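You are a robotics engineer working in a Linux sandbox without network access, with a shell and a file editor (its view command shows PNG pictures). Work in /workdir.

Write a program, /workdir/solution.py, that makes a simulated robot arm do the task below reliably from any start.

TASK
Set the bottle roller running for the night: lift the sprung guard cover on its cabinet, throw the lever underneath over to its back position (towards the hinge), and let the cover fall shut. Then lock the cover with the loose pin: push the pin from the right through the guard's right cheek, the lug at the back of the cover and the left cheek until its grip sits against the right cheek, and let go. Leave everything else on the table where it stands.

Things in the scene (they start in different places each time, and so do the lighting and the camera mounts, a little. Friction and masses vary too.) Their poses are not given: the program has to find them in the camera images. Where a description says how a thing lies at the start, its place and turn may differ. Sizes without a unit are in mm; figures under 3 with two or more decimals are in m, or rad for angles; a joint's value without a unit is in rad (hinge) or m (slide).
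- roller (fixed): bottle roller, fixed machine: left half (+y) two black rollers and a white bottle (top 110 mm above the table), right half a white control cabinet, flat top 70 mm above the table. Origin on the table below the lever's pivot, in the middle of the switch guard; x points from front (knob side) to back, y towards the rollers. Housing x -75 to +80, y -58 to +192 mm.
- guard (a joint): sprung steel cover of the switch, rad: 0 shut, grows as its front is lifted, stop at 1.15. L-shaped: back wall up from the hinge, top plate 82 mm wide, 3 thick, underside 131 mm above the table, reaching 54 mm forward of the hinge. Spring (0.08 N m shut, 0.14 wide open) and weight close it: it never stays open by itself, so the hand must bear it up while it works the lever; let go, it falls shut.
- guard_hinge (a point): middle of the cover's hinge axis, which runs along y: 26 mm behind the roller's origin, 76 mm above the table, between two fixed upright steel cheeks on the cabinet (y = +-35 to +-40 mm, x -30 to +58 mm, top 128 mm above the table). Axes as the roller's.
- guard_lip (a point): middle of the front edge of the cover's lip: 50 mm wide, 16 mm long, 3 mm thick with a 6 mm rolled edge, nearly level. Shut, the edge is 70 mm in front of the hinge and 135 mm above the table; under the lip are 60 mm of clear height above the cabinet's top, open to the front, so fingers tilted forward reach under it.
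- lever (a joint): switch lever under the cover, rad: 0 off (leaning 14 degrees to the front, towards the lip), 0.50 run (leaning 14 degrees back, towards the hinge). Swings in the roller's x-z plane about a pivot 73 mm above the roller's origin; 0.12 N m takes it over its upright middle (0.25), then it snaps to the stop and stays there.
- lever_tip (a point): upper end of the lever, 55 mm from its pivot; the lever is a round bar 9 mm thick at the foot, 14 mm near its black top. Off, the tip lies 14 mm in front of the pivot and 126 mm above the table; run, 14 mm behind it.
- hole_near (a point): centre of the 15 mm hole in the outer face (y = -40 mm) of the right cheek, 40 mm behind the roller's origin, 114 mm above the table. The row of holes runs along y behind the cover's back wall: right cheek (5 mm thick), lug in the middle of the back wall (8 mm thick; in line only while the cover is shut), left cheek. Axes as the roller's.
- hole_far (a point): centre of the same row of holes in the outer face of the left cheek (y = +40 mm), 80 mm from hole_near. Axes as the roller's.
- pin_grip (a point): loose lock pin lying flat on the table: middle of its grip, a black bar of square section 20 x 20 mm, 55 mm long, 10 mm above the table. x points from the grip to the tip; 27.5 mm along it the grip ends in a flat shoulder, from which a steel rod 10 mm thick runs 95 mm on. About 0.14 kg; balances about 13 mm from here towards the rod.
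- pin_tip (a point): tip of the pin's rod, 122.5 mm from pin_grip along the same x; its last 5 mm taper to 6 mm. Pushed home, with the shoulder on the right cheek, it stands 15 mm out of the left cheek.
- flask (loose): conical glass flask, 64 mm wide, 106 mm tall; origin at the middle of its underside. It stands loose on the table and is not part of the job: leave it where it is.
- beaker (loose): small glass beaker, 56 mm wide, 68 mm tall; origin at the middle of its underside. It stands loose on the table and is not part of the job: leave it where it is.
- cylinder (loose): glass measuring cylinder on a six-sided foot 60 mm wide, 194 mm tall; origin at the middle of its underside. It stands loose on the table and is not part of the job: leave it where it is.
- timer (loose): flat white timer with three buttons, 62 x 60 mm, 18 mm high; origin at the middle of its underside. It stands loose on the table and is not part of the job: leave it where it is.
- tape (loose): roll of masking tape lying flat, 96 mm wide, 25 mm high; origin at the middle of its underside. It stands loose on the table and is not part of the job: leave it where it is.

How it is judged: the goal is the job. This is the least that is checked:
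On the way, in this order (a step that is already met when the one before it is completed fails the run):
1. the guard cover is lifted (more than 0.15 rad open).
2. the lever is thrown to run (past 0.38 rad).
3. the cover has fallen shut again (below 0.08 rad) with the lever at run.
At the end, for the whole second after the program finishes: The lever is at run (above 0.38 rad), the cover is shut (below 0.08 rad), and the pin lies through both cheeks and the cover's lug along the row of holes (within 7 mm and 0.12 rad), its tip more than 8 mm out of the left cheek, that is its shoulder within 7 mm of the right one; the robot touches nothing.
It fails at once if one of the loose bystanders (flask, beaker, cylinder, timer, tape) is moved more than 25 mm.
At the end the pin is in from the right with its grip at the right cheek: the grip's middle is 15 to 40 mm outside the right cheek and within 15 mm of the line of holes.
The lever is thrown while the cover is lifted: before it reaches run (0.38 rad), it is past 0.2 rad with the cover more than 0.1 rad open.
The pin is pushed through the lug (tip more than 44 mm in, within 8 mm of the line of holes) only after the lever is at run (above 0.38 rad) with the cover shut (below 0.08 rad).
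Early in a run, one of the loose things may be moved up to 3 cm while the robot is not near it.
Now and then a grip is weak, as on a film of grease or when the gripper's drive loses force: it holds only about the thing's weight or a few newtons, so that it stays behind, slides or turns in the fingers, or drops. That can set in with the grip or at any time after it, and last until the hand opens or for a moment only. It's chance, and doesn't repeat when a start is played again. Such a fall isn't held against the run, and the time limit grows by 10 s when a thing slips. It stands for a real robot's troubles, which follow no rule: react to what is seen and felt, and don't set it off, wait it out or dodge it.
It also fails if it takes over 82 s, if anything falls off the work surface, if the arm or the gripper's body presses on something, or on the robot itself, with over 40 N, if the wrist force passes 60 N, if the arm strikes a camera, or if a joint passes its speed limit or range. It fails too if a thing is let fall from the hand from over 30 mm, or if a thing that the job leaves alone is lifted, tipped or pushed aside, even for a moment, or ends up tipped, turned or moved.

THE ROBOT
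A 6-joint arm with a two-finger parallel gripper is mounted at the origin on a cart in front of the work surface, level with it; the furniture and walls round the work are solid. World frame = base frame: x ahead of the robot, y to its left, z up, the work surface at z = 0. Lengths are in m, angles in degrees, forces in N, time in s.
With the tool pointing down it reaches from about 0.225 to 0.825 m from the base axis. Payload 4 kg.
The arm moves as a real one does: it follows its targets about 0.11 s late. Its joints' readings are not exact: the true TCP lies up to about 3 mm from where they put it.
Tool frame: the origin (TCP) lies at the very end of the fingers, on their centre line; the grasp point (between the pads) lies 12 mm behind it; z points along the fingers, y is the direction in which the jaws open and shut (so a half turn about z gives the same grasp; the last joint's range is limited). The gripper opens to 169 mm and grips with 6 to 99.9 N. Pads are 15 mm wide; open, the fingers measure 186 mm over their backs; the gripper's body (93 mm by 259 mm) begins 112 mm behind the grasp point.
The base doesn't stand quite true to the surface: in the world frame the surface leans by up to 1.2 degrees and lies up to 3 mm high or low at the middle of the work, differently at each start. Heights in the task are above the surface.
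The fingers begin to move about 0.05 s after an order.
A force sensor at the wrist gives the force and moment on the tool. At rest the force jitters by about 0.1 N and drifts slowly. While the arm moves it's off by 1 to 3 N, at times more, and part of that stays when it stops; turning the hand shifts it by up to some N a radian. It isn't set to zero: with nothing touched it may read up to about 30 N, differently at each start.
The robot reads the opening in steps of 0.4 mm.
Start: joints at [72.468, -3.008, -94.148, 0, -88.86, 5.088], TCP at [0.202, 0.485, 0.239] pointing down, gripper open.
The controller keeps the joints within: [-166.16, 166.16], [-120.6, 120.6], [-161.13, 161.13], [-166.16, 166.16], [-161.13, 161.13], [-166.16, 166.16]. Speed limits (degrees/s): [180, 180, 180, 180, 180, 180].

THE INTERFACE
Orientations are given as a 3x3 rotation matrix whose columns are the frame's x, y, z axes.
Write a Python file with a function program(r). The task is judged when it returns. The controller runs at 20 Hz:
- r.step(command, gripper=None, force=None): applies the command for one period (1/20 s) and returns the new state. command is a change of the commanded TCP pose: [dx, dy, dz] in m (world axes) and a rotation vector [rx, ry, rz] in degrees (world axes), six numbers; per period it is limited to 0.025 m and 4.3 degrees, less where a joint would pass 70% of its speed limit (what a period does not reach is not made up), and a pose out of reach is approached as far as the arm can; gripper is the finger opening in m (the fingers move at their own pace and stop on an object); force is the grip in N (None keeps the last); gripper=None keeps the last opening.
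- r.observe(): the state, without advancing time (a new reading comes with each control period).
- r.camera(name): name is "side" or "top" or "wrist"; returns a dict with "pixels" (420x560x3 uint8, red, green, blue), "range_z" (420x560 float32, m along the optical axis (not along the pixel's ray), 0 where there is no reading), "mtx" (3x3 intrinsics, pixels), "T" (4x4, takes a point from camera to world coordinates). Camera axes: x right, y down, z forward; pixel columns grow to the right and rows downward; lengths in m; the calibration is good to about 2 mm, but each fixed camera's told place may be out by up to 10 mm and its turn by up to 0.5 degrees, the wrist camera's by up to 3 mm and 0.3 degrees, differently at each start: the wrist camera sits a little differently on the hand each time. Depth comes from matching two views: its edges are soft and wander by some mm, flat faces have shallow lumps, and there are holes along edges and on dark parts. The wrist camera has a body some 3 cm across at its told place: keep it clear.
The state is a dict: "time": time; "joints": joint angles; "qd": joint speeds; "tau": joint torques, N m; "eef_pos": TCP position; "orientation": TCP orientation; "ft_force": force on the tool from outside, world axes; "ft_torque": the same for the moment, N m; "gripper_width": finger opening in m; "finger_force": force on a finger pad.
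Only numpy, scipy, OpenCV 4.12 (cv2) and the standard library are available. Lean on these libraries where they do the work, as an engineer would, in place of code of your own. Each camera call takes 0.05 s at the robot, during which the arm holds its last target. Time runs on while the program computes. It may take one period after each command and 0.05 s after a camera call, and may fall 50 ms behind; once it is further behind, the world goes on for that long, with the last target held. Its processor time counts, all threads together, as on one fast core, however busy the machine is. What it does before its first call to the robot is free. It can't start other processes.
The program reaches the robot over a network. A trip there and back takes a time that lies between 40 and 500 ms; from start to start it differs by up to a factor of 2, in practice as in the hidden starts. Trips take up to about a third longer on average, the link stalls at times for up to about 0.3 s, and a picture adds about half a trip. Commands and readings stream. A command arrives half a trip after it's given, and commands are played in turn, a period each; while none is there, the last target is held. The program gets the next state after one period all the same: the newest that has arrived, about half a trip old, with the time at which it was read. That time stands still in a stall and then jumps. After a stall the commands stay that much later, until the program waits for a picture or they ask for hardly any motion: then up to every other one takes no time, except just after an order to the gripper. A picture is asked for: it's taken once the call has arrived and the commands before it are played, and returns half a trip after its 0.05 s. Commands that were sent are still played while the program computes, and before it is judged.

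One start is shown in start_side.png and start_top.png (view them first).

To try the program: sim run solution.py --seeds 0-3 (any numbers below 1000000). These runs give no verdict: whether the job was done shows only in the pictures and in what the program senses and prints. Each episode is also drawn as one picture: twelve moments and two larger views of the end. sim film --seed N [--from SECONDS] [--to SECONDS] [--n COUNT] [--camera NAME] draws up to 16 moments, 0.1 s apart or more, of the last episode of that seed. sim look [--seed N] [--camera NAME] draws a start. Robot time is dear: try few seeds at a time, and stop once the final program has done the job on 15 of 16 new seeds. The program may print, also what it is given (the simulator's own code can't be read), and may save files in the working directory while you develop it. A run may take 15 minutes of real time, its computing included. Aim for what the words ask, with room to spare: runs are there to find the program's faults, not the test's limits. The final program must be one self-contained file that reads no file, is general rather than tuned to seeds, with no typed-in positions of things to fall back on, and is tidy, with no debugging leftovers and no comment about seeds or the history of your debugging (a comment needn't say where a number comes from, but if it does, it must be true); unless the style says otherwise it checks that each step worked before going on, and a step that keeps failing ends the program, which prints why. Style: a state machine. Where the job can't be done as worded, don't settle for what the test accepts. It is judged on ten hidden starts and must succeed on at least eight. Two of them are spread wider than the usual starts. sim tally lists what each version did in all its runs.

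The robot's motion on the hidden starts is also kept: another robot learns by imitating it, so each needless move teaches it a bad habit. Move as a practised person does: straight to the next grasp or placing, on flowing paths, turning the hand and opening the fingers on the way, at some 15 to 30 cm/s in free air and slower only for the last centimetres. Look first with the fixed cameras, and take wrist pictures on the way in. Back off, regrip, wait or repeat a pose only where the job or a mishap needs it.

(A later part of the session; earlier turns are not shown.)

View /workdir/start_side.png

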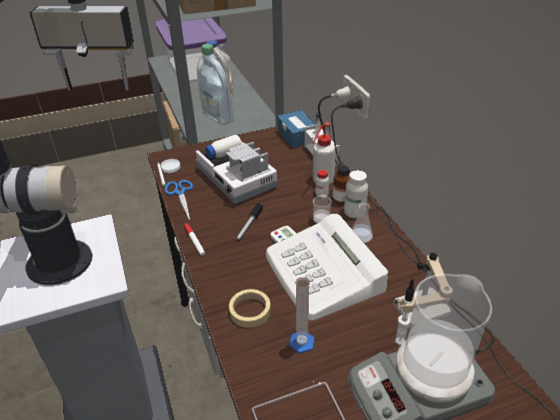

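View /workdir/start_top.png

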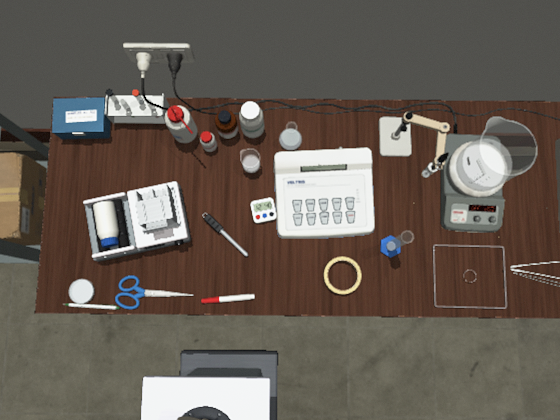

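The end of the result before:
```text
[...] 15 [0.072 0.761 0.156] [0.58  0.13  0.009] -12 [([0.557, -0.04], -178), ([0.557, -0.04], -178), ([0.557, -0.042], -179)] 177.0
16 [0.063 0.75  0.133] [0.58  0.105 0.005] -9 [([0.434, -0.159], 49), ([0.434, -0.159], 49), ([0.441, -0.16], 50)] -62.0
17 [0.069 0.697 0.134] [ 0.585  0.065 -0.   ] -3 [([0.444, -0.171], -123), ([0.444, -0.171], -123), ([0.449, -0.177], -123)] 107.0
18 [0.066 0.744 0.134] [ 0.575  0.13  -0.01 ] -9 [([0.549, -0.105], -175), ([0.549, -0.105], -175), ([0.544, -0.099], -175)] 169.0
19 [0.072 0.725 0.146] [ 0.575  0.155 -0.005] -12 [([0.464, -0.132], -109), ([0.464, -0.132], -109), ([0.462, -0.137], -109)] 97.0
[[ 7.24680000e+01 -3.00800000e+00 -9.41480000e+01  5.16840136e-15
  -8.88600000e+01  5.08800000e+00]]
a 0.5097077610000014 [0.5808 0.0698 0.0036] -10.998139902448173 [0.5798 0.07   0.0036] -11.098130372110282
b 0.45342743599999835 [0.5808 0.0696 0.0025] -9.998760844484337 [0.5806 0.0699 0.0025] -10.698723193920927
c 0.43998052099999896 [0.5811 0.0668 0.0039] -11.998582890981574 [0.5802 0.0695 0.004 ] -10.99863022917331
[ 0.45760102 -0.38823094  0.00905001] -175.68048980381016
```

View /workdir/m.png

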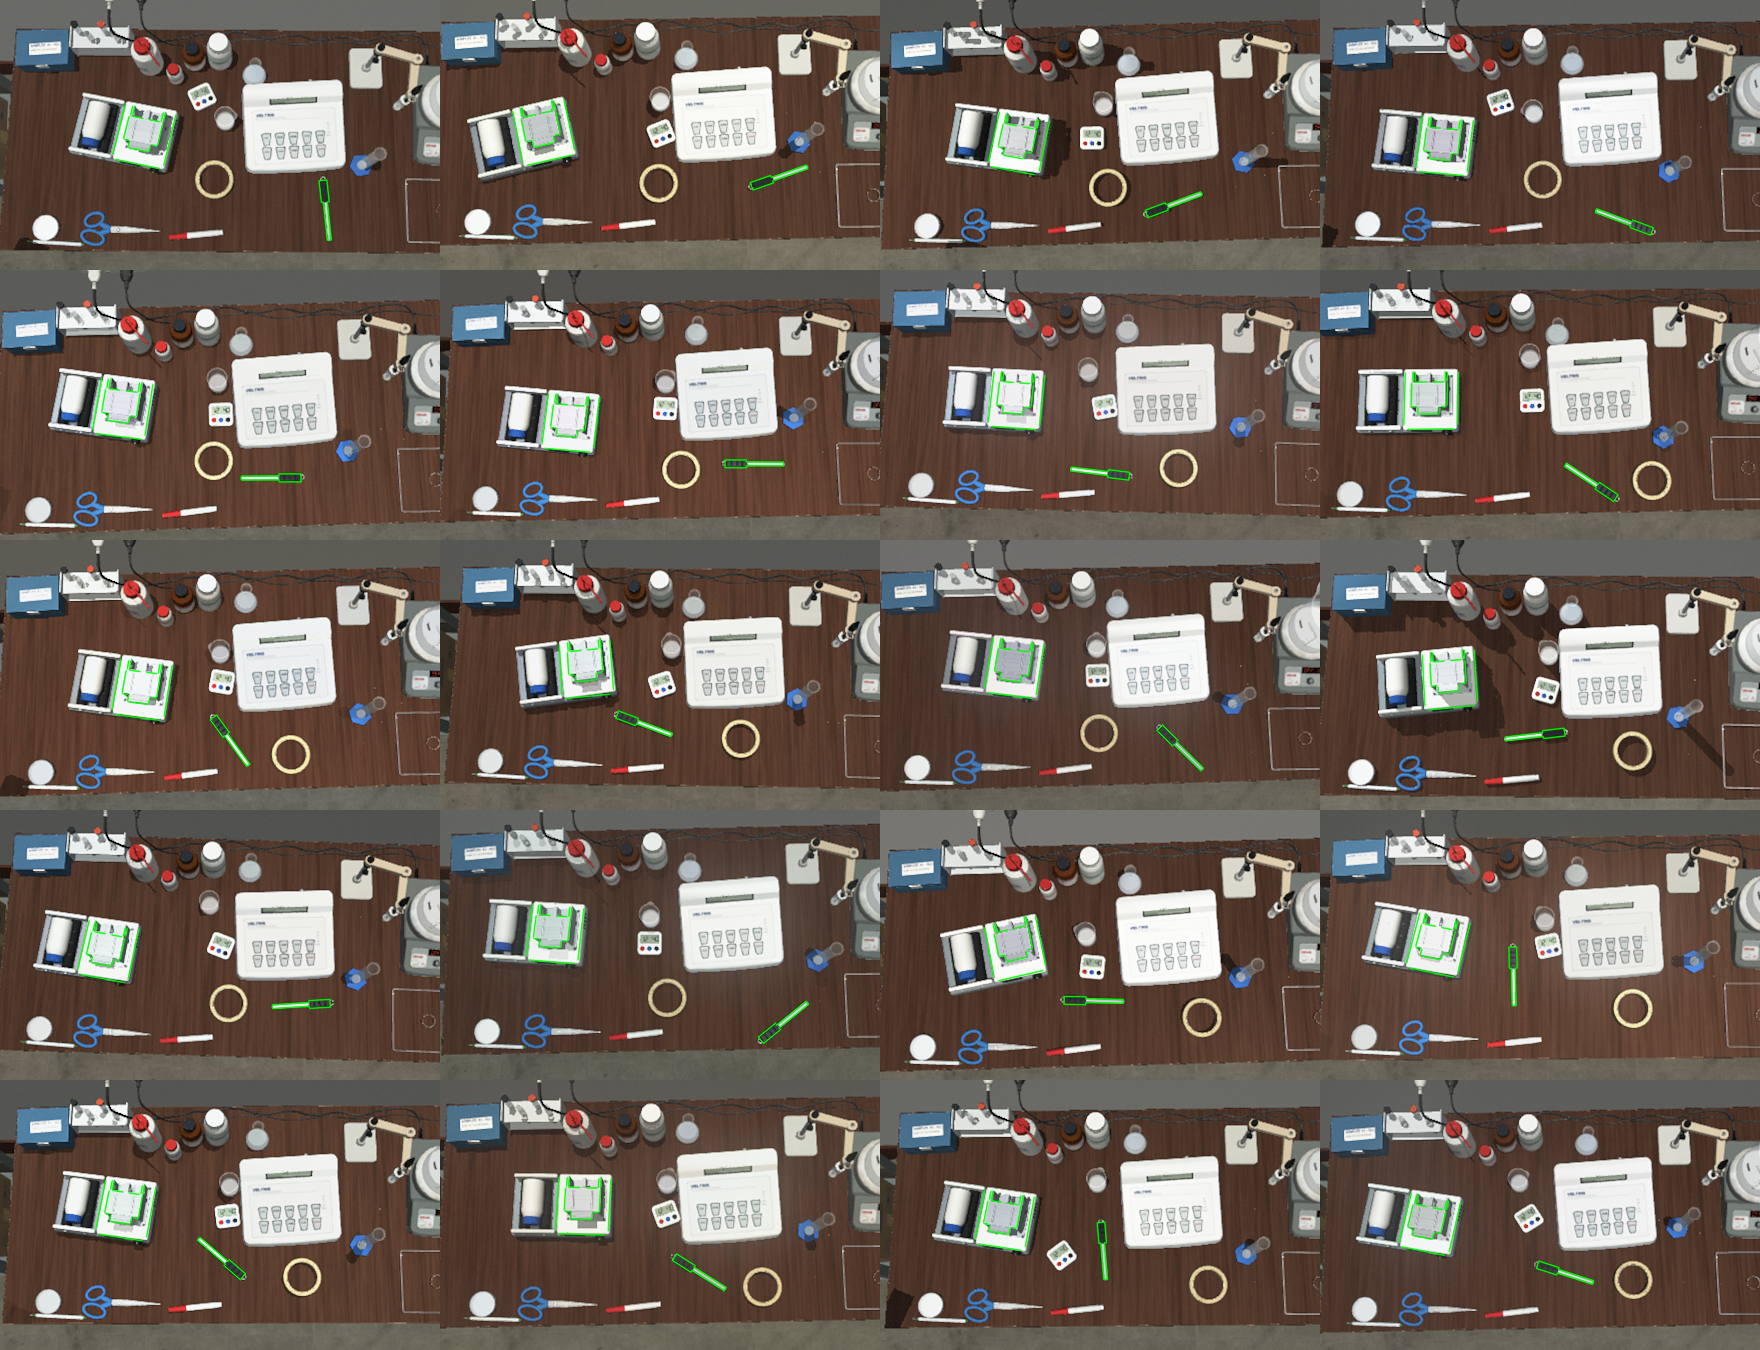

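```bash
cd /workdir; cat > dev/e3_tail.py <<'E'
import pickle
def program(r):
    log=[];pics={};cur=[to_pose(forward_kinematics(START_JOINTS))];tag=['']
    def step(p,g=None,f=None):
        R=orientations(np.array([cur[0],p]))
        s=r.step(np.r_[p[:3]-cur[0][:3],Rotation.from_matrix(R[1]@R[0].T).as_rotvec(degrees=True)],gripper=g,force=f);cur[0]=p;log.append((tag[0],s,p));return s
    def go(legs,g=None,stop=None,blend=.4):
        for p in trajectory(cur[0],legs,blend):
            s=step(p,g)
            if stop and stop(s):return True
    def wait(t,g=None,f=None):
        for i in range(int(t*20)): s=step(cur[0],g,f)
        return s
    def cam(n,k): pics[k]=r.camera(n);pics[k+'s']=r.observe();return Picture(pics[k])
    try:
        top=cam('top','top');tb=find_table(top);hm=HeightMap(top,tb);ro=find_roller(hm,tb);pin=find_pin(top,tb)
        L=lambda x,z:to_pose(ro@frame((x,0,z),pitch=-30)@HAND_DOWN)
        go([(L(-.10,.19),FAST)],g=.003)
        pic=cam('wrist','ro');tb=find_table(pic);q=apply(inverse(tb),ro[:3,3]);ro=refine_roller(pic,tb@frame((q[0],q[1],0),heading(ro)));pics['roller']=ro
        tag[0]='lever';go([(L(-.075,.115),.2),(L(-.055,.105),.1)]);f0=wait(.4)['ft_force']
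        go([(L(-.028,.112),.04),(L(-.008,.112),.02),(L(.002,.112),.01)],stop=lambda s:np.linalg.norm(s['ft_force']-f0)>12)
        wait(.5);cam('wrist','lev');cam('side','levside')
        go([(L(-.065,.108),.08),(L(-.09,.15),.2),(L(-.07,.19),FAST)])
        tag[0]='topin'
        G=lambda z:to_pose(pin@frame((.010,0,z))@HAND_DOWN)
        go([(G(.12),FAST)],g=.05)
        pic=cam('wrist','pin');tb2=find_table(pic);pin=find_pin(pic,tb2);pics['pinT']=pin
        tag[0]='grasp';go([(G(.02),.2),(G(-.005),.05)]);wait(1.2,0.,25);cam('wrist','g0')
        tag[0]='lift';go([(G(.13),.2)]);wait(.4);cam('wrist','g1')
        I=lambda d:to_pose(ro@frame(HOLE,90)@frame((d-TIP+.010,0,-.005))@HAND_DOWN)
        tag[0]='carry';go([(I(-.04)+[0,0,.03,0,0,0],FAST),(I(-.02),.1)]);cam('wrist','i0');f0=wait(.6)['ft_force'];cam('wrist','i1');cam('top','itop');cam('side','iside')
        tag[0]='ins';go([(I(.10),.015)],stop=lambda s:np.linalg.norm(s['ft_force']-f0)>12);wait(.6);cam('wrist','i2')
        tag[0]='rel';wait(.6,.05);go([(cur[0]+[0,0,.05,0,0,0],.15)]);cam('wrist','i3')
    finally:
        pickle.dump((pics,log),open('/workdir/data/e3.pkl','wb'))
E
cat dev/a_head.py dev/b_see.py dev/e3_tail.py > dev/e3.py; sim run dev/e3.py --seeds 6
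cat > dev/v5.py <<'E'
import pickle
exec(open('dev/a_head.py').read())
np.set_printoptions(suppress=True,linewidth=200)
p,log=pickle.load(open('data/e3.pkl','rb'));ro=p['roller'];iv=inverse(ro)
for tag in ('lever','grasp','lift','ins','rel'):
    l=[x for x in log if x[0]==tag];print(tag)
    if not l: continue
    f0=l[0][1]['ft_force'];m0=l[0][1]['ft_torque']
    for _,s,c in l[::2 if tag!='ins' else 4]: print('%.2f'%s['time'],(apply(iv,c[:3])*1e3).round(1),(apply(iv,s['eef_pos'])*1e3).round(1),(iv[:3,:3]@(s['ft_force']-f0)).round(1),(iv[:3,:3]@(s['ft_torque']-m0)).round(2),round(s['gripper_width']*1e3,1),round(s['finger_force'],1))
E
python3 dev/v5.py
```

```text
seed 6: ran (32.12 s, 0.38 s of it while the program computed)
  peaks (forces smoothed over 0.04 s; joint_speed as a share of its limit): {'wrist_N': 20.78, 'joint_speed': 0.61}
seed 6 drawn, picture: /workdir/pics/film_22_6.png
1 run
lever
3.14 [-102.2   -2.1  192.3] [-102.5   -2.   192.8] [0. 0. 0.] [0. 0. 0.] 3.2 0.0
3.24 [-101.2   -2.   189.4] [-102.4   -2.1  192.6] [-0.4 -0.1  0.1] [ 0.    0.01 -0.  ] 3.2 0.0
3.34 [-97.9  -1.8 179.9] [-102.2   -2.   192.2] [-0.4  0.2  0.4] [-0.01 -0.   -0.  ] 3.2 0.0
3.45 [-92.3  -1.3 164. ] [-100.8   -0.9  188.9] [-0.9 -0.3  1.8] [-0.03 -0.01 -0.02] 3.2 0.0
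3.53 [-85.7  -0.8 145.4] [-97.7  -0.8 181.8] [-0.9 -0.9  0.7] [-0.04 -0.03 -0.01] 3.2 0.0
3.64 [-78.7  -0.4 128.5] [-93.3  -1.  166.9] [-2.  -0.6  0.2] [-0.05  0.06 -0.04] 3.2 0.0
3.73 [-71.   -0.1 116.2] [-87.9  -0.4 153.1] [-0.2 -0.6  0.3] [-0.02 -0.02 -0.02] 3.2 0.0
3.83 [-63.3  -0.  109.4] [-82.2  -0.2 136.9] [-0.7 -0.5 -0.6] [-0.02  0.03 -0.01] 3.2 0.0
3.94 [-57.7   0.  106.3] [-74.5  -0.  120.6] [-0.   0.7 -1.7] [-0.01  0.05 -0.  ] 3.2 0.0
4.03 [-55.4   0.  105.2] [-68.8  -0.2 112. ] [ 0.  -0.2 -0.2] [-0.02 -0.05  0.  ] 3.2 0.0
4.13 [-55.   0. 105.] [-62.8  -0.9 104.6] [-0.2  0.1 -1.2] [-0.01  0.01  0.  ] 3.2 0.0
4.24 [-55.   0. 105.] [-57.6  -1.8 103.7] [ 0.3 -0.5 -0.4] [-0.08 -0.03 -0.04] 3.2 0.0
4.33 [-55.   0. 105.] [-55.9  -1.2 104. ] [-0.2 -0.1  0.2] [-0.03 -0.02 -0.01] 3.2 0.0
4.43 [-55.   0. 105.] [-55.3  -0.8 104.6] [-0.4 -0.  -0. ] [-0.04 -0.01 -0.01] 3.2 0.0
4.54 [-55.   0. 105.] [-55.1  -0.3 104.9] [-0.5 -0.4 -0. ] [-0.04 -0.02 -0.  ] 3.2 0.0
4.63 [-54.8   0.  105.1] [-55.2   0.2 105. ] [-0.7 -0.3 -0.1] [-0.04 -0.   -0.01] 3.2 0.0
4.74 [-53.6   0.  105.4] [-55.2   0.9 105.1] [-0.8  0.6 -0.1] [0.05 0.02 0.04] 3.2 0.0
4.84 [-50.9   0.  106.1] [-55.1   0.9 105.1] [-0.5 -0.5 -0.3] [-0.04  0.01 -0.02] 3.2 0.0
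4.95 [-47.3   0.  107. ] [-54.2   1.  105.2] [-0.9 -0.1 -0.3] [-0.03  0.03 -0.01] 3.2 0.0
5.02 [-43.4   0.  108. ] [-52.9   0.9 105.6] [-0.9  0.1  0.1] [-0.03  0.03 -0.02] 3.2 0.0
5.14 [-39.5   0.  109. ] [-48.9   0.6 106.6] [-0.6 -0.2 -0.6] [-0.03  0.01 -0.01] 3.2 0.0
5.23 [-35.6   0.  110. ] [-45.3   0.3 107.6] [-0.7 -0.2 -0.6] [-0.03 -0.   -0.01] 3.2 0.0
5.34 [-31.9   0.  111. ] [-41.1   0.1 108.6] [-0.3  0.1 -0.8] [-0.03  0.01 -0.02] 3.2 0.0
5.43 [-28.6   0.  111.6] [-38.3  -0.1 109. ] [-3.   0.1  0.3] [-0.01  0.48 -0.01] 3.2 1.0
5.54 [-26.    0.  111.9] [-33.9  -0.2 110.2] [-2.7 -0.4  1.4] [-0.05  0.39 -0.02] 3.2 0.9
5.63 [-23.9  -0.  112. ] [-30.5  -0.1 111.1] [-2.1  0.2  0.9] [-0.03  0.34 -0.03] 3.2 0.8
5.73 [-21.9   0.  112. ] [-27.4  -0.1 111.8] [-2.6  0.1  0.7] [-0.03  0.32 -0.03] 3.2 0.8
5.85 [-19.9  -0.  112. ] [-24.7  -0.1 112. ] [-2.7 -0.4  0.4] [-0.03  0.32 -0.03] 3.2 0.7
5.94 [-17.9   0.  112. ] [-23.1  -0.1 111.8] [-5.8  0.1  2. ] [-0.01  0.85  0.  ] 3.2 2.0
6.04 [-15.9   0.  112. ] [-21.5  -0.  111.6] [-5.8  0.5  2. ] [0.09 0.82 0.05] 3.2 2.1
6.15 [-13.9  -0.  112. ] [-19.1   0.1 111.9] [-5.2  0.6  2.1] [0.07 0.68 0.04] 3.2 1.8
6.24 [-11.9   0.  112. ] [-16.9   0.2 112.1] [-4.3  0.8  2.4] [0.07 0.55 0.04] 3.2 1.6
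6.34 [-10.   0. 112.] [-14.7   0.2 112.2] [-3.7  0.8  1.6] [0.09 0.42 0.05] 3.2 1.3
6.42 [ -8.3  -0.  112. ] [-12.9   0.2 112.2] [-3.1  0.8  1. ] [0.08 0.34 0.04] 3.2 1.0
6.54 [ -7.   0. 112.] [-10.7   0.  112.1] [-2.5 -0.1  0.2] [ 0.01  0.27 -0.01] 3.2 0.6
6.64 [ -6.   0. 112.] [ -9.   -0.1 111.9] [-2.4 -0.3  0. ] [-0.01  0.25 -0.01] 3.2 0.6
6.73 [ -5.   0. 112.] [ -7.7  -0.2 111.9] [-1.8  0.1  0.3] [-0.02  0.24 -0.01] 3.2 0.6
6.84 [ -4.   0. 112.] [ -6.4  -0.1 112. ] [-1.9 -0.1  0.3] [-0.03  0.24 -0.02] 3.2 0.6
6.95 [ -3.   0. 112.] [ -5.3  -0.1 112. ] [-2.1  0.   0.5] [-0.04  0.24 -0.02] 3.2 0.6
7.01 [ -2.  -0. 112.] [ -4.8  -0.1 112. ] [-2.3 -0.   0.4] [-0.04  0.24 -0.03] 3.2 0.6
7.14 [ -1.   0. 112.] [ -3.4  -0.  112. ] [-2.  -0.2  0.4] [-0.04  0.24 -0.03] 3.2 0.6
7.24 [  0.   0. 112.] [ -2.4  -0.  112. ] [-2.3 -0.2  0.2] [-0.04  0.24 -0.03] 3.2 0.6
7.34 [  1.   0. 112.] [ -1.4   0.  112. ] [-2.  -0.2  0.7] [-0.04  0.24 -0.02] 3.2 0.6
7.44 [  1.6   0.  112. ] [ -0.7  -0.  111.8] [-4.1 -0.3  1.7] [-0.04  0.58 -0.02] 3.2 1.5
7.54 [  1.9   0.  112. ] [ -0.2  -0.  111.6] [-10.6  -0.7   5.2] [-0.11  1.54 -0.05] 3.2 4.5
7.63 [  2.   0. 112.] [  0.1  -0.1 111.5] [-15.8  -1.1   8.7] [-0.23  2.26 -0.03] 3.2 6.9
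7.74 [  2.   0. 112.] [  0.1  -0.1 111.5] [-18.   -0.8  10. ] [-0.19  2.57 -0.08] 3.2 7.9
7.84 [  2.   0. 112.] [  0.2  -0.1 111.5] [-18.6  -0.9  10.2] [-0.2   2.64 -0.09] 3.2 8.1
7.93 [  2.   0. 112.] [  0.2  -0.1 111.5] [-18.5  -1.1  10.2] [-0.21  2.64 -0.09] 3.2 8.1
8.03 [  2.   0. 112.] [  0.2  -0.1 111.5] [-18.5  -1.   10. ] [-0.2   2.64 -0.1 ] 3.2 8.1
8.59 [  1.9   0.  112. ] [  0.2  -0.1 111.5] [-18.5  -1.   10.3] [-0.2   2.64 -0.09] 3.2 8.1
8.70 [  0.7   0.  111.9] [  0.2  -0.1 111.5] [-18.4  -0.9  10.3] [-0.2   2.64 -0.09] 3.2 8.1
8.80 [ -3.3   0.  111.7] [  0.2  -0.1 111.5] [-18.5  -0.7  10.1] [-0.2   2.63 -0.08] 3.2 8.1
8.91 [-10.1   0.  111.3] [ -0.1  -0.1 111.8] [-10.4  -0.6   1.7] [-0.1   2.04 -0.02] 3.2 4.9
9.00 [-18.    0.  110.8] [ -1.7   0.1 112.6] [ 0.5  0.7 -0.6] [0.02 0.12 0.01] 3.2 0.5
9.10 [-26.    0.  110.3] [ -6.2   0.1 112.9] [ 0.1  0.  -1.1] [-0.02  0.12  0.01] 3.2 0.4
9.20 [-33.9   0.  109.9] [-13.9  -0.  112. ] [-0.4 -0.7 -0.4] [-0.02  0.16 -0.  ] 3.2 0.4
9.27 [-41.9   0.  109.4] [-19.6  -0.  111.4] [-0.4 -0.7 -1.7] [-0.04  0.16 -0.01] 3.2 0.4
9.40 [-49.9   0.  108.9] [-30.9   0.5 110.5] [ 0.2 -0.3 -1.3] [-0.03  0.15 -0.01] 3.2 0.3
9.50 [-58.1   0.  109.8] [-39.1   0.5 110. ] [-0.7 -0.3 -1.3] [-0.03  0.14 -0.  ] 3.2 0.3
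9.60 [-66.9   0.  115.5] [-46.9   0.5 109.8] [-0.2 -0.   0.2] [-0.02 -0.02  0.  ] 3.2 0.0
9.69 [-75.9  -0.  128.1] [-54.6   0.3 110. ] [-0.4 -0.4 -0.9] [-0.03  0.02 -0.  ] 3.2 0.0
9.80 [-81.4   0.  146.1] [-64.3   0.1 113.9] [ 0.  -0.2 -0.6] [-0.02  0.05  0.  ] 3.2 0.0
9.90 [-79.6   0.  166. ] [-73.   -0.3 123.9] [0.2 1.5 1.3] [ 0.01 -0.13  0.01] 3.2 0.0
9.99 [-74.1   0.  181.7] [-80.5  -1.4 135.8] [-2.4 -0.1 -2.1] [-0.03  0.18 -0.01] 3.2 0.0
10.11 [-70.6   0.  188.8] [-81.   -1.1 158.1] [-1.4  0.6  0.8] [0.   0.06 0.01] 3.2 0.0
10.20 [-70.   0. 190.] [-76.7  -0.5 174.7] [-0.1 -0.5  1.3] [-0.02 -0.09 -0.  ] 3.2 0.0
grasp
12.38 [-172.3 -251.7  133.3] [-172.5 -252.2  133.7] [0. 0. 0.] [0. 0. 0.] 50.1 0.0
12.48 [-171.7 -251.7  130.3] [-172.6 -252.3  133.6] [ 0.  -0.1  0.2] [-0.01 -0.   -0.  ] 50.1 0.0
12.57 [-169.4 -251.6  120.6] [-172.4 -252.2  133.3] [-0.1 -0.2  0.2] [-0.   -0.01  0.  ] 50.1 0.0
12.67 [-165.7 -251.4  104.1] [-171.7 -252.1  132. ] [-0.7 -0.5  1.2] [-0.    0.03 -0.01] 50.1 0.0
12.78 [-161.3 -251.2   84.8] [-169.1 -252.   122.8] [-0.9 -0.3  1.8] [0.01 0.02 0.  ] 50.1 0.0
12.87 [-156.9 -251.    65.3] [-166.4 -251.9  110.2] [-2.   0.3  0.8] [0.02 0.01 0.01] 50.1 0.0
12.97 [-152.8 -250.8   47.2] [-162.2 -251.7   90. ] [-0.1 -0.4 -0.1] [ 0.01 -0.01  0.  ] 50.1 0.0
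13.07 [-150.1 -250.7   33.3] [-158.7 -251.7   73.3] [ 0.9 -0.9 -0.4] [0.02 0.02 0.01] 50.1 0.0
13.18 [-149.  -250.7   24.7] [-154.3 -251.7   53.6] [ 0.6  0.6 -1. ] [ 0.01 -0.02  0.  ] 50.1 0.0
13.28 [-148.9 -250.7   19.1] [-150.2 -251.8   37.1] [ 0.9 -1.2 -1.1] [-0.02 -0.09 -0.  ] 50.1 0.0
13.38 [-148.9 -250.7   14.2] [-149.2 -251.3   27.7] [ 0.  -0.2 -1.1] [ 0.02 -0.03  0.  ] 50.1 0.0
13.44 [-148.9 -250.7    9.6] [-148.8 -251.2   23.1] [-0.3 -0.  -0.7] [ 0.02 -0.02  0.01] 50.1 0.0
13.57 [-148.9 -250.7    6.6] [-148.6 -251.    16.1] [-0.  -0.2 -0.3] [-0.01 -0.01 -0.02] 50.1 0.0
13.65 [-148.9 -250.7    5.3] [-148.6 -250.9   12.5] [ 0.2 -0.2 -0.5] [-0.01 -0.02 -0.01] 50.1 0.0
13.76 [-148.9 -250.7    5.1] [-148.8 -250.8    8.2] [ 0.1 -0.  -0. ] [ 0.   -0.02  0.01] 50.1 0.0
13.88 [-148.9 -250.7    5.1] [-148.9 -250.7    5.8] [ 0.  -0.5 -0.1] [ 0.   -0.02 -0.01] 50.1 0.0
13.97 [-148.9 -250.7    5.1] [-148.9 -250.7    5.3] [ 0.  -0.3 -0.2] [ 0.   -0.   -0.01] 49.8 0.0
14.06 [-148.9 -250.7    5.1] [-148.8 -250.7    5.3] [ 0.1 -0.2 -0.2] [ 0.   -0.01 -0.01] 34.2 0.0
14.18 [-148.9 -250.7    5.1] [-148.9 -250.7    5.3] [-0.  -0.1  0.4] [-0.  0. -0.] 19.9 25.0
14.28 [-148.9 -250.7    5.1] [-148.9 -250.7    5.3] [ 0.  -0.2  0.3] [-0.   -0.01 -0.  ] 19.9 25.0
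14.38 [-148.9 -250.7    5.1] [-148.9 -250.7    5.3] [ 0.1 -0.4  0.3] [ 0.01 -0.02 -0.  ] 19.9 25.0
14.45 [-148.9 -250.7    5.1] [-148.9 -250.7    5.3] [-0.1 -0.1  0.3] [-0.   -0.02 -0.  ] 19.9 25.0
14.57 [-148.9 -250.7    5.1] [-148.9 -250.7    5.3] [ 0.1 -0.1  0.4] [-0.   -0.02  0.  ] 19.9 25.0
14.59 [-148.9 -250.7    5.1] [-148.9 -250.7    5.3] [ 0.1 -0.   0.5] [-0.   -0.01 -0.  ] 19.9 25.0
14.59 [-148.9 -250.7    5.1] [-148.9 -250.7    5.3] [ 0.1 -0.   0.5] [-0.   -0.01 -0.  ] 19.9 25.0
14.88 [-148.9 -250.7    5.1] [-148.9 -250.7    5.2] [ 0.1 -0.1  1.5] [ 0.02  0.   -0.  ] 19.9 25.0
14.96 [-148.9 -250.7    5.1] [-148.9 -250.7    5.2] [-0.2 -0.1  1.6] [ 0.02 -0.01  0.01] 19.9 25.0
lift
15.23 [-148.9 -250.7    5.3] [-148.9 -250.7    5.2] [0. 0. 0.] [0. 0. 0.] 19.9 25.0
15.33 [-148.9 -250.7    8.4] [-148.9 -250.7    5.2] [-0.2  0.1 -0.1] [-0.  0. -0.] 19.9 25.0
15.43 [-148.9 -250.7   18.4] [-148.9 -250.7    5.2] [-0.2  0.3 -0.1] [0. 0. 0.] 19.9 25.0
15.54 [-148.8 -250.6   35.3] [-150.9 -250.     6.3] [-0.5  0.2 -5.1] [-0.02  0.01 -0.  ] 19.9 25.0
15.62 [-148.8 -250.6   55.1] [-153.3 -249.3   12.6] [-0.3  0.5 -5.6] [-0.02  0.01  0.  ] 19.9 25.0
15.72 [-148.8 -250.6   75.1] [-151.9 -249.7   26.7] [-0.5  0.7 -3.8] [-0.    0.01  0.02] 19.9 25.0
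15.82 [-148.8 -250.6   95.1] [-149.8 -250.2   46.6] [ 0.5 -0.4 -4.1] [-0.03 -0.01  0.01] 19.9 25.0
15.93 [-148.7 -250.5  114.5] [-149.5 -250.3   68.1] [-0.9 -0.1 -3.7] [-0.02  0.01  0.  ] 19.9 25.0
16.04 [-148.7 -250.5  129.9] [-149.4 -250.3   88.6] [-1.   0.3 -3.1] [-0.02  0.01 -0.  ] 19.9 25.0
16.12 [-148.7 -250.5  138. ] [-149.3 -250.4  102.9] [-0.7  0.1 -1.9] [-0.02  0.   -0.  ] 19.9 25.0
16.23 [-148.7 -250.5  140. ] [-148.9 -250.5  122.9] [ 0.2 -0.3 -1.8] [-0.03 -0.02  0.  ] 19.9 25.0
16.33 [-148.7 -250.5  140.1] [-148.7 -250.4  133.9] [-0.1 -0.1 -3. ] [-0.03  0.    0.  ] 19.9 25.0
16.42 [-148.7 -250.5  140.1] [-148.8 -250.3  138. ] [ 0.5  0.3 -3.1] [-0.01 -0.01  0.01] 19.9 25.0
16.53 [-148.7 -250.5  140.1] [-149.  -250.2  139.2] [ 0.1 -0.1 -3.3] [-0.03 -0.    0.  ] 19.9 25.0
16.63 [-148.7 -250.5  140.1] [-149.1 -250.2  139.4] [ 0.2  0.1 -3.7] [-0.02 -0.01  0.01] 19.9 25.0
ins
19.95 [  40.  -172.5  109. ] [  39.9 -172.5  109. ] [0. 0. 0.] [0. 0. 0.] 19.9 25.0
20.15 [  40.  -171.5  109. ] [  39.9 -172.4  109. ] [-0.   0.1  0.2] [ 0.    0.01 -0.  ] 19.9 25.0
20.37 [  40.  -168.8  109. ] [  39.9 -172.   108.9] [-0.2 -0.   0. ] [ 0.01  0.01 -0.01] 19.9 25.0
20.58 [  40.  -165.8  109. ] [  39.8 -171.1  108.6] [-0.1 -0.3  0.6] [-0.02  0.01 -0.01] 19.9 25.0
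20.77 [  40.  -162.8  109. ] [  39.8 -168.3  108.1] [-0.1 -0.4  0.2] [-0.01  0.01 -0.  ] 19.9 25.0
20.98 [  40.  -159.8  109. ] [  39.7 -164.6  107.8] [-0.5 -0.1 -0.2] [-0.01  0.01 -0.01] 19.9 25.0
21.16 [  40.  -156.8  109. ] [  39.8 -162.2  108.4] [-0.3 -0.3 -0.2] [ 0.    0.01 -0.01] 19.9 25.0
21.38 [  40.  -153.8  109. ] [  40.  -159.1  108.9] [ 0.3 -0.1  0.1] [-0.    0.   -0.01] 19.9 25.0
21.57 [  40.  -150.8  109. ] [  39.9 -156.3  109. ] [-0.4 -0.4  0.1] [-0.    0.01 -0.  ] 19.9 25.0
21.77 [  40.  -147.8  109. ] [  39.9 -153.2  109. ] [-0.3 -0.3  0.3] [-0.    0.01 -0.01] 19.9 25.0
21.98 [  40.  -144.8  109. ] [  39.9 -150.1  109. ] [-0.2  0.2 -0.3] [-0.    0.02 -0.  ] 19.9 25.0
22.18 [  40.  -141.8  109. ] [  39.9 -147.   109. ] [-0.3 -0.   0.2] [-0.    0.01  0.  ] 19.9 25.0
22.37 [  40.  -138.8  109. ] [  39.9 -144.2  109. ] [-0.4 -0.3 -0.1] [ 0.    0.02 -0.02] 19.9 25.0
22.57 [  40.  -135.8  109. ] [  39.9 -141.2  109. ] [-0.5 -0.2 -0.2] [-0.    0.03 -0.01] 19.9 25.0
22.78 [  40.  -132.8  109. ] [  39.9 -138.   109. ] [ 0.  -0.  -0.1] [ 0.    0.02 -0.  ] 19.9 25.0
22.98 [  40.  -129.8  109. ] [  39.9 -135.1  109. ] [-0.1  0.1  0. ] [-0.01  0.01 -0.01] 19.9 25.0
23.18 [  40.  -126.8  109. ] [  39.9 -132.1  109. ] [-0.4 -0.7 -0.2] [ 0.    0.01 -0.01] 19.9 25.0
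23.34 [  40.  -123.8  109. ] [  39.9 -129.6  109. ] [-0.2 -0.2 -0. ] [-0.01  0.02 -0.02] 19.9 25.0
23.57 [  40.  -120.8  109. ] [  39.9 -126.1  109. ] [-0.1 -0.2  0.2] [-0.    0.02 -0.02] 19.9 25.0
23.78 [  40.  -117.8  109. ] [  39.9 -123.   109. ] [-0.3 -0.2  0.1] [-0.    0.02 -0.01] 19.9 25.0
23.98 [  40.  -114.8  109. ] [  39.9 -120.1  109. ] [ 0.1 -0.3 -0.4] [-0.    0.01 -0.02] 19.9 25.0
24.18 [  40.  -111.8  109. ] [  39.9 -117.1  109. ] [-0.2 -0.3  0.2] [-0.01  0.02 -0.01] 19.9 25.0
24.37 [  40.  -108.8  109. ] [  39.9 -114.2  109. ] [ 0.1 -0.2 -0. ] [-0.01  0.01 -0.  ] 19.9 25.0
24.57 [  40.  -105.8  109. ] [  39.9 -111.2  109. ] [-0.  -0.4  0. ] [-0.01  0.02 -0.01] 19.9 25.0
24.77 [  40.  -102.8  109. ] [  39.9 -108.1  109. ] [-0.5 -0.2  0. ] [-0.01  0.01 -0.01] 19.9 25.0
24.98 [ 40.  -99.8 109. ] [  39.9 -105.1  109. ] [ 0.2 -0.3  0. ] [-0.01  0.02 -0.01] 19.9 25.0
25.18 [ 40.  -96.8 109. ] [  39.9 -102.1  109. ] [-0.   0.3  0.2] [-0.01  0.01  0.01] 19.9 25.0
25.38 [ 40.  -93.8 109. ] [ 39.9 -99.1 109. ] [-0.2 -0.1  0.3] [ 0.    0.01 -0.01] 19.9 25.0
25.57 [ 40.  -90.8 109. ] [ 39.9 -96.2 109. ] [ 0.3 -0.2 -0.1] [ 0.    0.01 -0.  ] 19.9 25.0
25.77 [ 40.  -87.8 109. ] [ 39.9 -93.1 109. ] [-0.1 -0.2  0.1] [-0.01  0.01 -0.01] 19.9 25.0
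25.98 [ 40.  -84.8 109. ] [ 39.9 -90.  109. ] [-0.3 -0.4  0. ] [-0.    0.02 -0.02] 19.9 25.0
26.16 [ 40.  -81.8 109. ] [ 39.9 -87.4 109. ] [-0.2 -0.5 -0.3] [ 0.    0.02 -0.  ] 19.9 25.0
26.37 [ 40.  -78.8 109. ] [ 39.9 -84.2 109. ] [-0.1 -0.1 -0.5] [-0.01  0.01 -0.01] 19.9 25.0
26.57 [ 40.  -75.8 109. ] [ 39.9 -81.1 108.9] [-0.  -0.2 -0.1] [ 0.    0.02 -0.01] 19.9 25.0
26.78 [ 40.  -72.8 109. ] [ 39.8 -78.  108.9] [-0.2  0.1  0.4] [ 0.  0. -0.] 19.9 25.0
26.97 [ 40.  -69.8 109. ] [ 39.7 -75.3 108.9] [-0.  -0.1 -0.3] [ 0.    0.01 -0.01] 19.9 25.0
27.18 [ 40.  -66.8 109. ] [ 39.6 -72.  108.9] [ 0.  -0.2  0.2] [-0.01  0.   -0.01] 19.9 25.0
27.38 [ 40.  -63.8 109. ] [ 39.5 -69.2 108.9] [-0.4 -0.5 -0.1] [-0.01  0.01 -0.01] 19.9 25.0
27.57 [ 40.  -60.8 109. ] [ 39.4 -66.2 108.8] [ 0.   0.1 -0. ] [-0.    0.01 -0.  ] 19.9 25.0
27.77 [ 40.  -57.8 109. ] [ 39.5 -63.3 109.1] [-0.1 -0.4  0.1] [ 0.    0.02 -0.  ] 19.9 25.0
27.95 [ 40.  -54.8 109. ] [ 39.9 -60.5 109.3] [-0.1 -0.6 -0. ] [-0.    0.01 -0.01] 19.9 25.0
28.17 [ 40.  -52.7 109. ] [ 39.8 -58.6 109.1] [-0.1 -0.6  0.3] [-0.04  0.01 -0.01] 19.9 25.0
28.38 [ 40.  -52.5 109. ] [ 39.8 -58.4 109.2] [ 0.5 -4.1 -0.5] [-0.95 -0.1  -0.03] 19.9 25.0
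28.57 [ 40.  -52.5 109. ] [ 39.8 -58.3 109.2] [ 1.  -8.7 -1. ] [-2.19 -0.25 -0.06] 19.9 25.0
28.78 [ 40.  -52.5 109. ] [ 39.8 -58.3 109.2] [ 1.  -8.9 -0.8] [-2.18 -0.26 -0.06] 19.9 25.0
28.98 [ 40.  -52.5 109. ] [ 39.8 -58.3 109.2] [ 1.  -8.8 -1. ] [-2.17 -0.26 -0.06] 19.9 25.0
rel
29.25 [ 40.  -52.5 109. ] [ 39.8 -58.3 109.2] [0. 0. 0.] [0. 0. 0.] 19.9 25.0
29.35 [ 40.  -52.5 109. ] [ 39.8 -58.3 109.2] [ 0.1  0.1 -0.3] [ 0. -0.  0.] 19.9 25.0
29.45 [ 40.  -52.5 109. ] [ 39.  -50.8 109. ] [-1.  10.8  3. ] [2.34 0.27 0.06] 35.4 0.0
29.54 [ 40.  -52.5 109. ] [ 39.4 -49.8 109. ] [-0.9  8.5  2.4] [2.15 0.26 0.07] 47.8 0.0
29.65 [ 40.  -52.5 109. ] [ 39.6 -49.4 109. ] [-0.8  8.8  1.9] [2.18 0.27 0.06] 49.8 0.0
29.75 [ 40.  -52.5 109. ] [ 39.7 -49.3 109. ] [-0.6  8.8  2.1] [2.17 0.27 0.05] 50.1 0.0
29.85 [ 40.  -52.5 109.1] [ 39.7 -49.2 109. ] [-0.8  8.6  2.2] [2.17 0.26 0.06] 50.1 0.0
29.92 [ 40.  -52.5 111.4] [ 39.8 -49.2 109. ] [-0.9  8.9  2.3] [2.18 0.26 0.06] 50.1 0.0
30.06 [ 39.8 -52.5 118.9] [ 39.8 -49.2 109. ] [-0.9  8.8  2.2] [2.17 0.28 0.06] 50.1 0.0
30.13 [ 39.6 -52.4 131.6] [ 39.8 -49.2 109.6] [-1.   8.8  1.4] [2.17 0.26 0.07] 50.1 0.0
30.25 [ 39.4 -52.3 145.1] [ 39.6 -49.3 115.9] [-1.4  9.2  1.3] [2.19 0.27 0.05] 50.1 0.0
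30.35 [ 39.2 -52.3 154.5] [ 39.6 -50.2 128.1] [-1.3  8.4  2.4] [2.17 0.28 0.06] 50.1 0.0
30.45 [ 39.1 -52.3 158.4] [ 39.9 -51.  141.5] [-1.7  8.7  2.7] [2.17 0.26 0.07] 50.1 0.0
30.56 [ 39.1 -52.3 159. ] [ 39.9 -51.6 153. ] [-1.2  8.1  3.7] [2.17 0.27 0.06] 50.1 0.0
```

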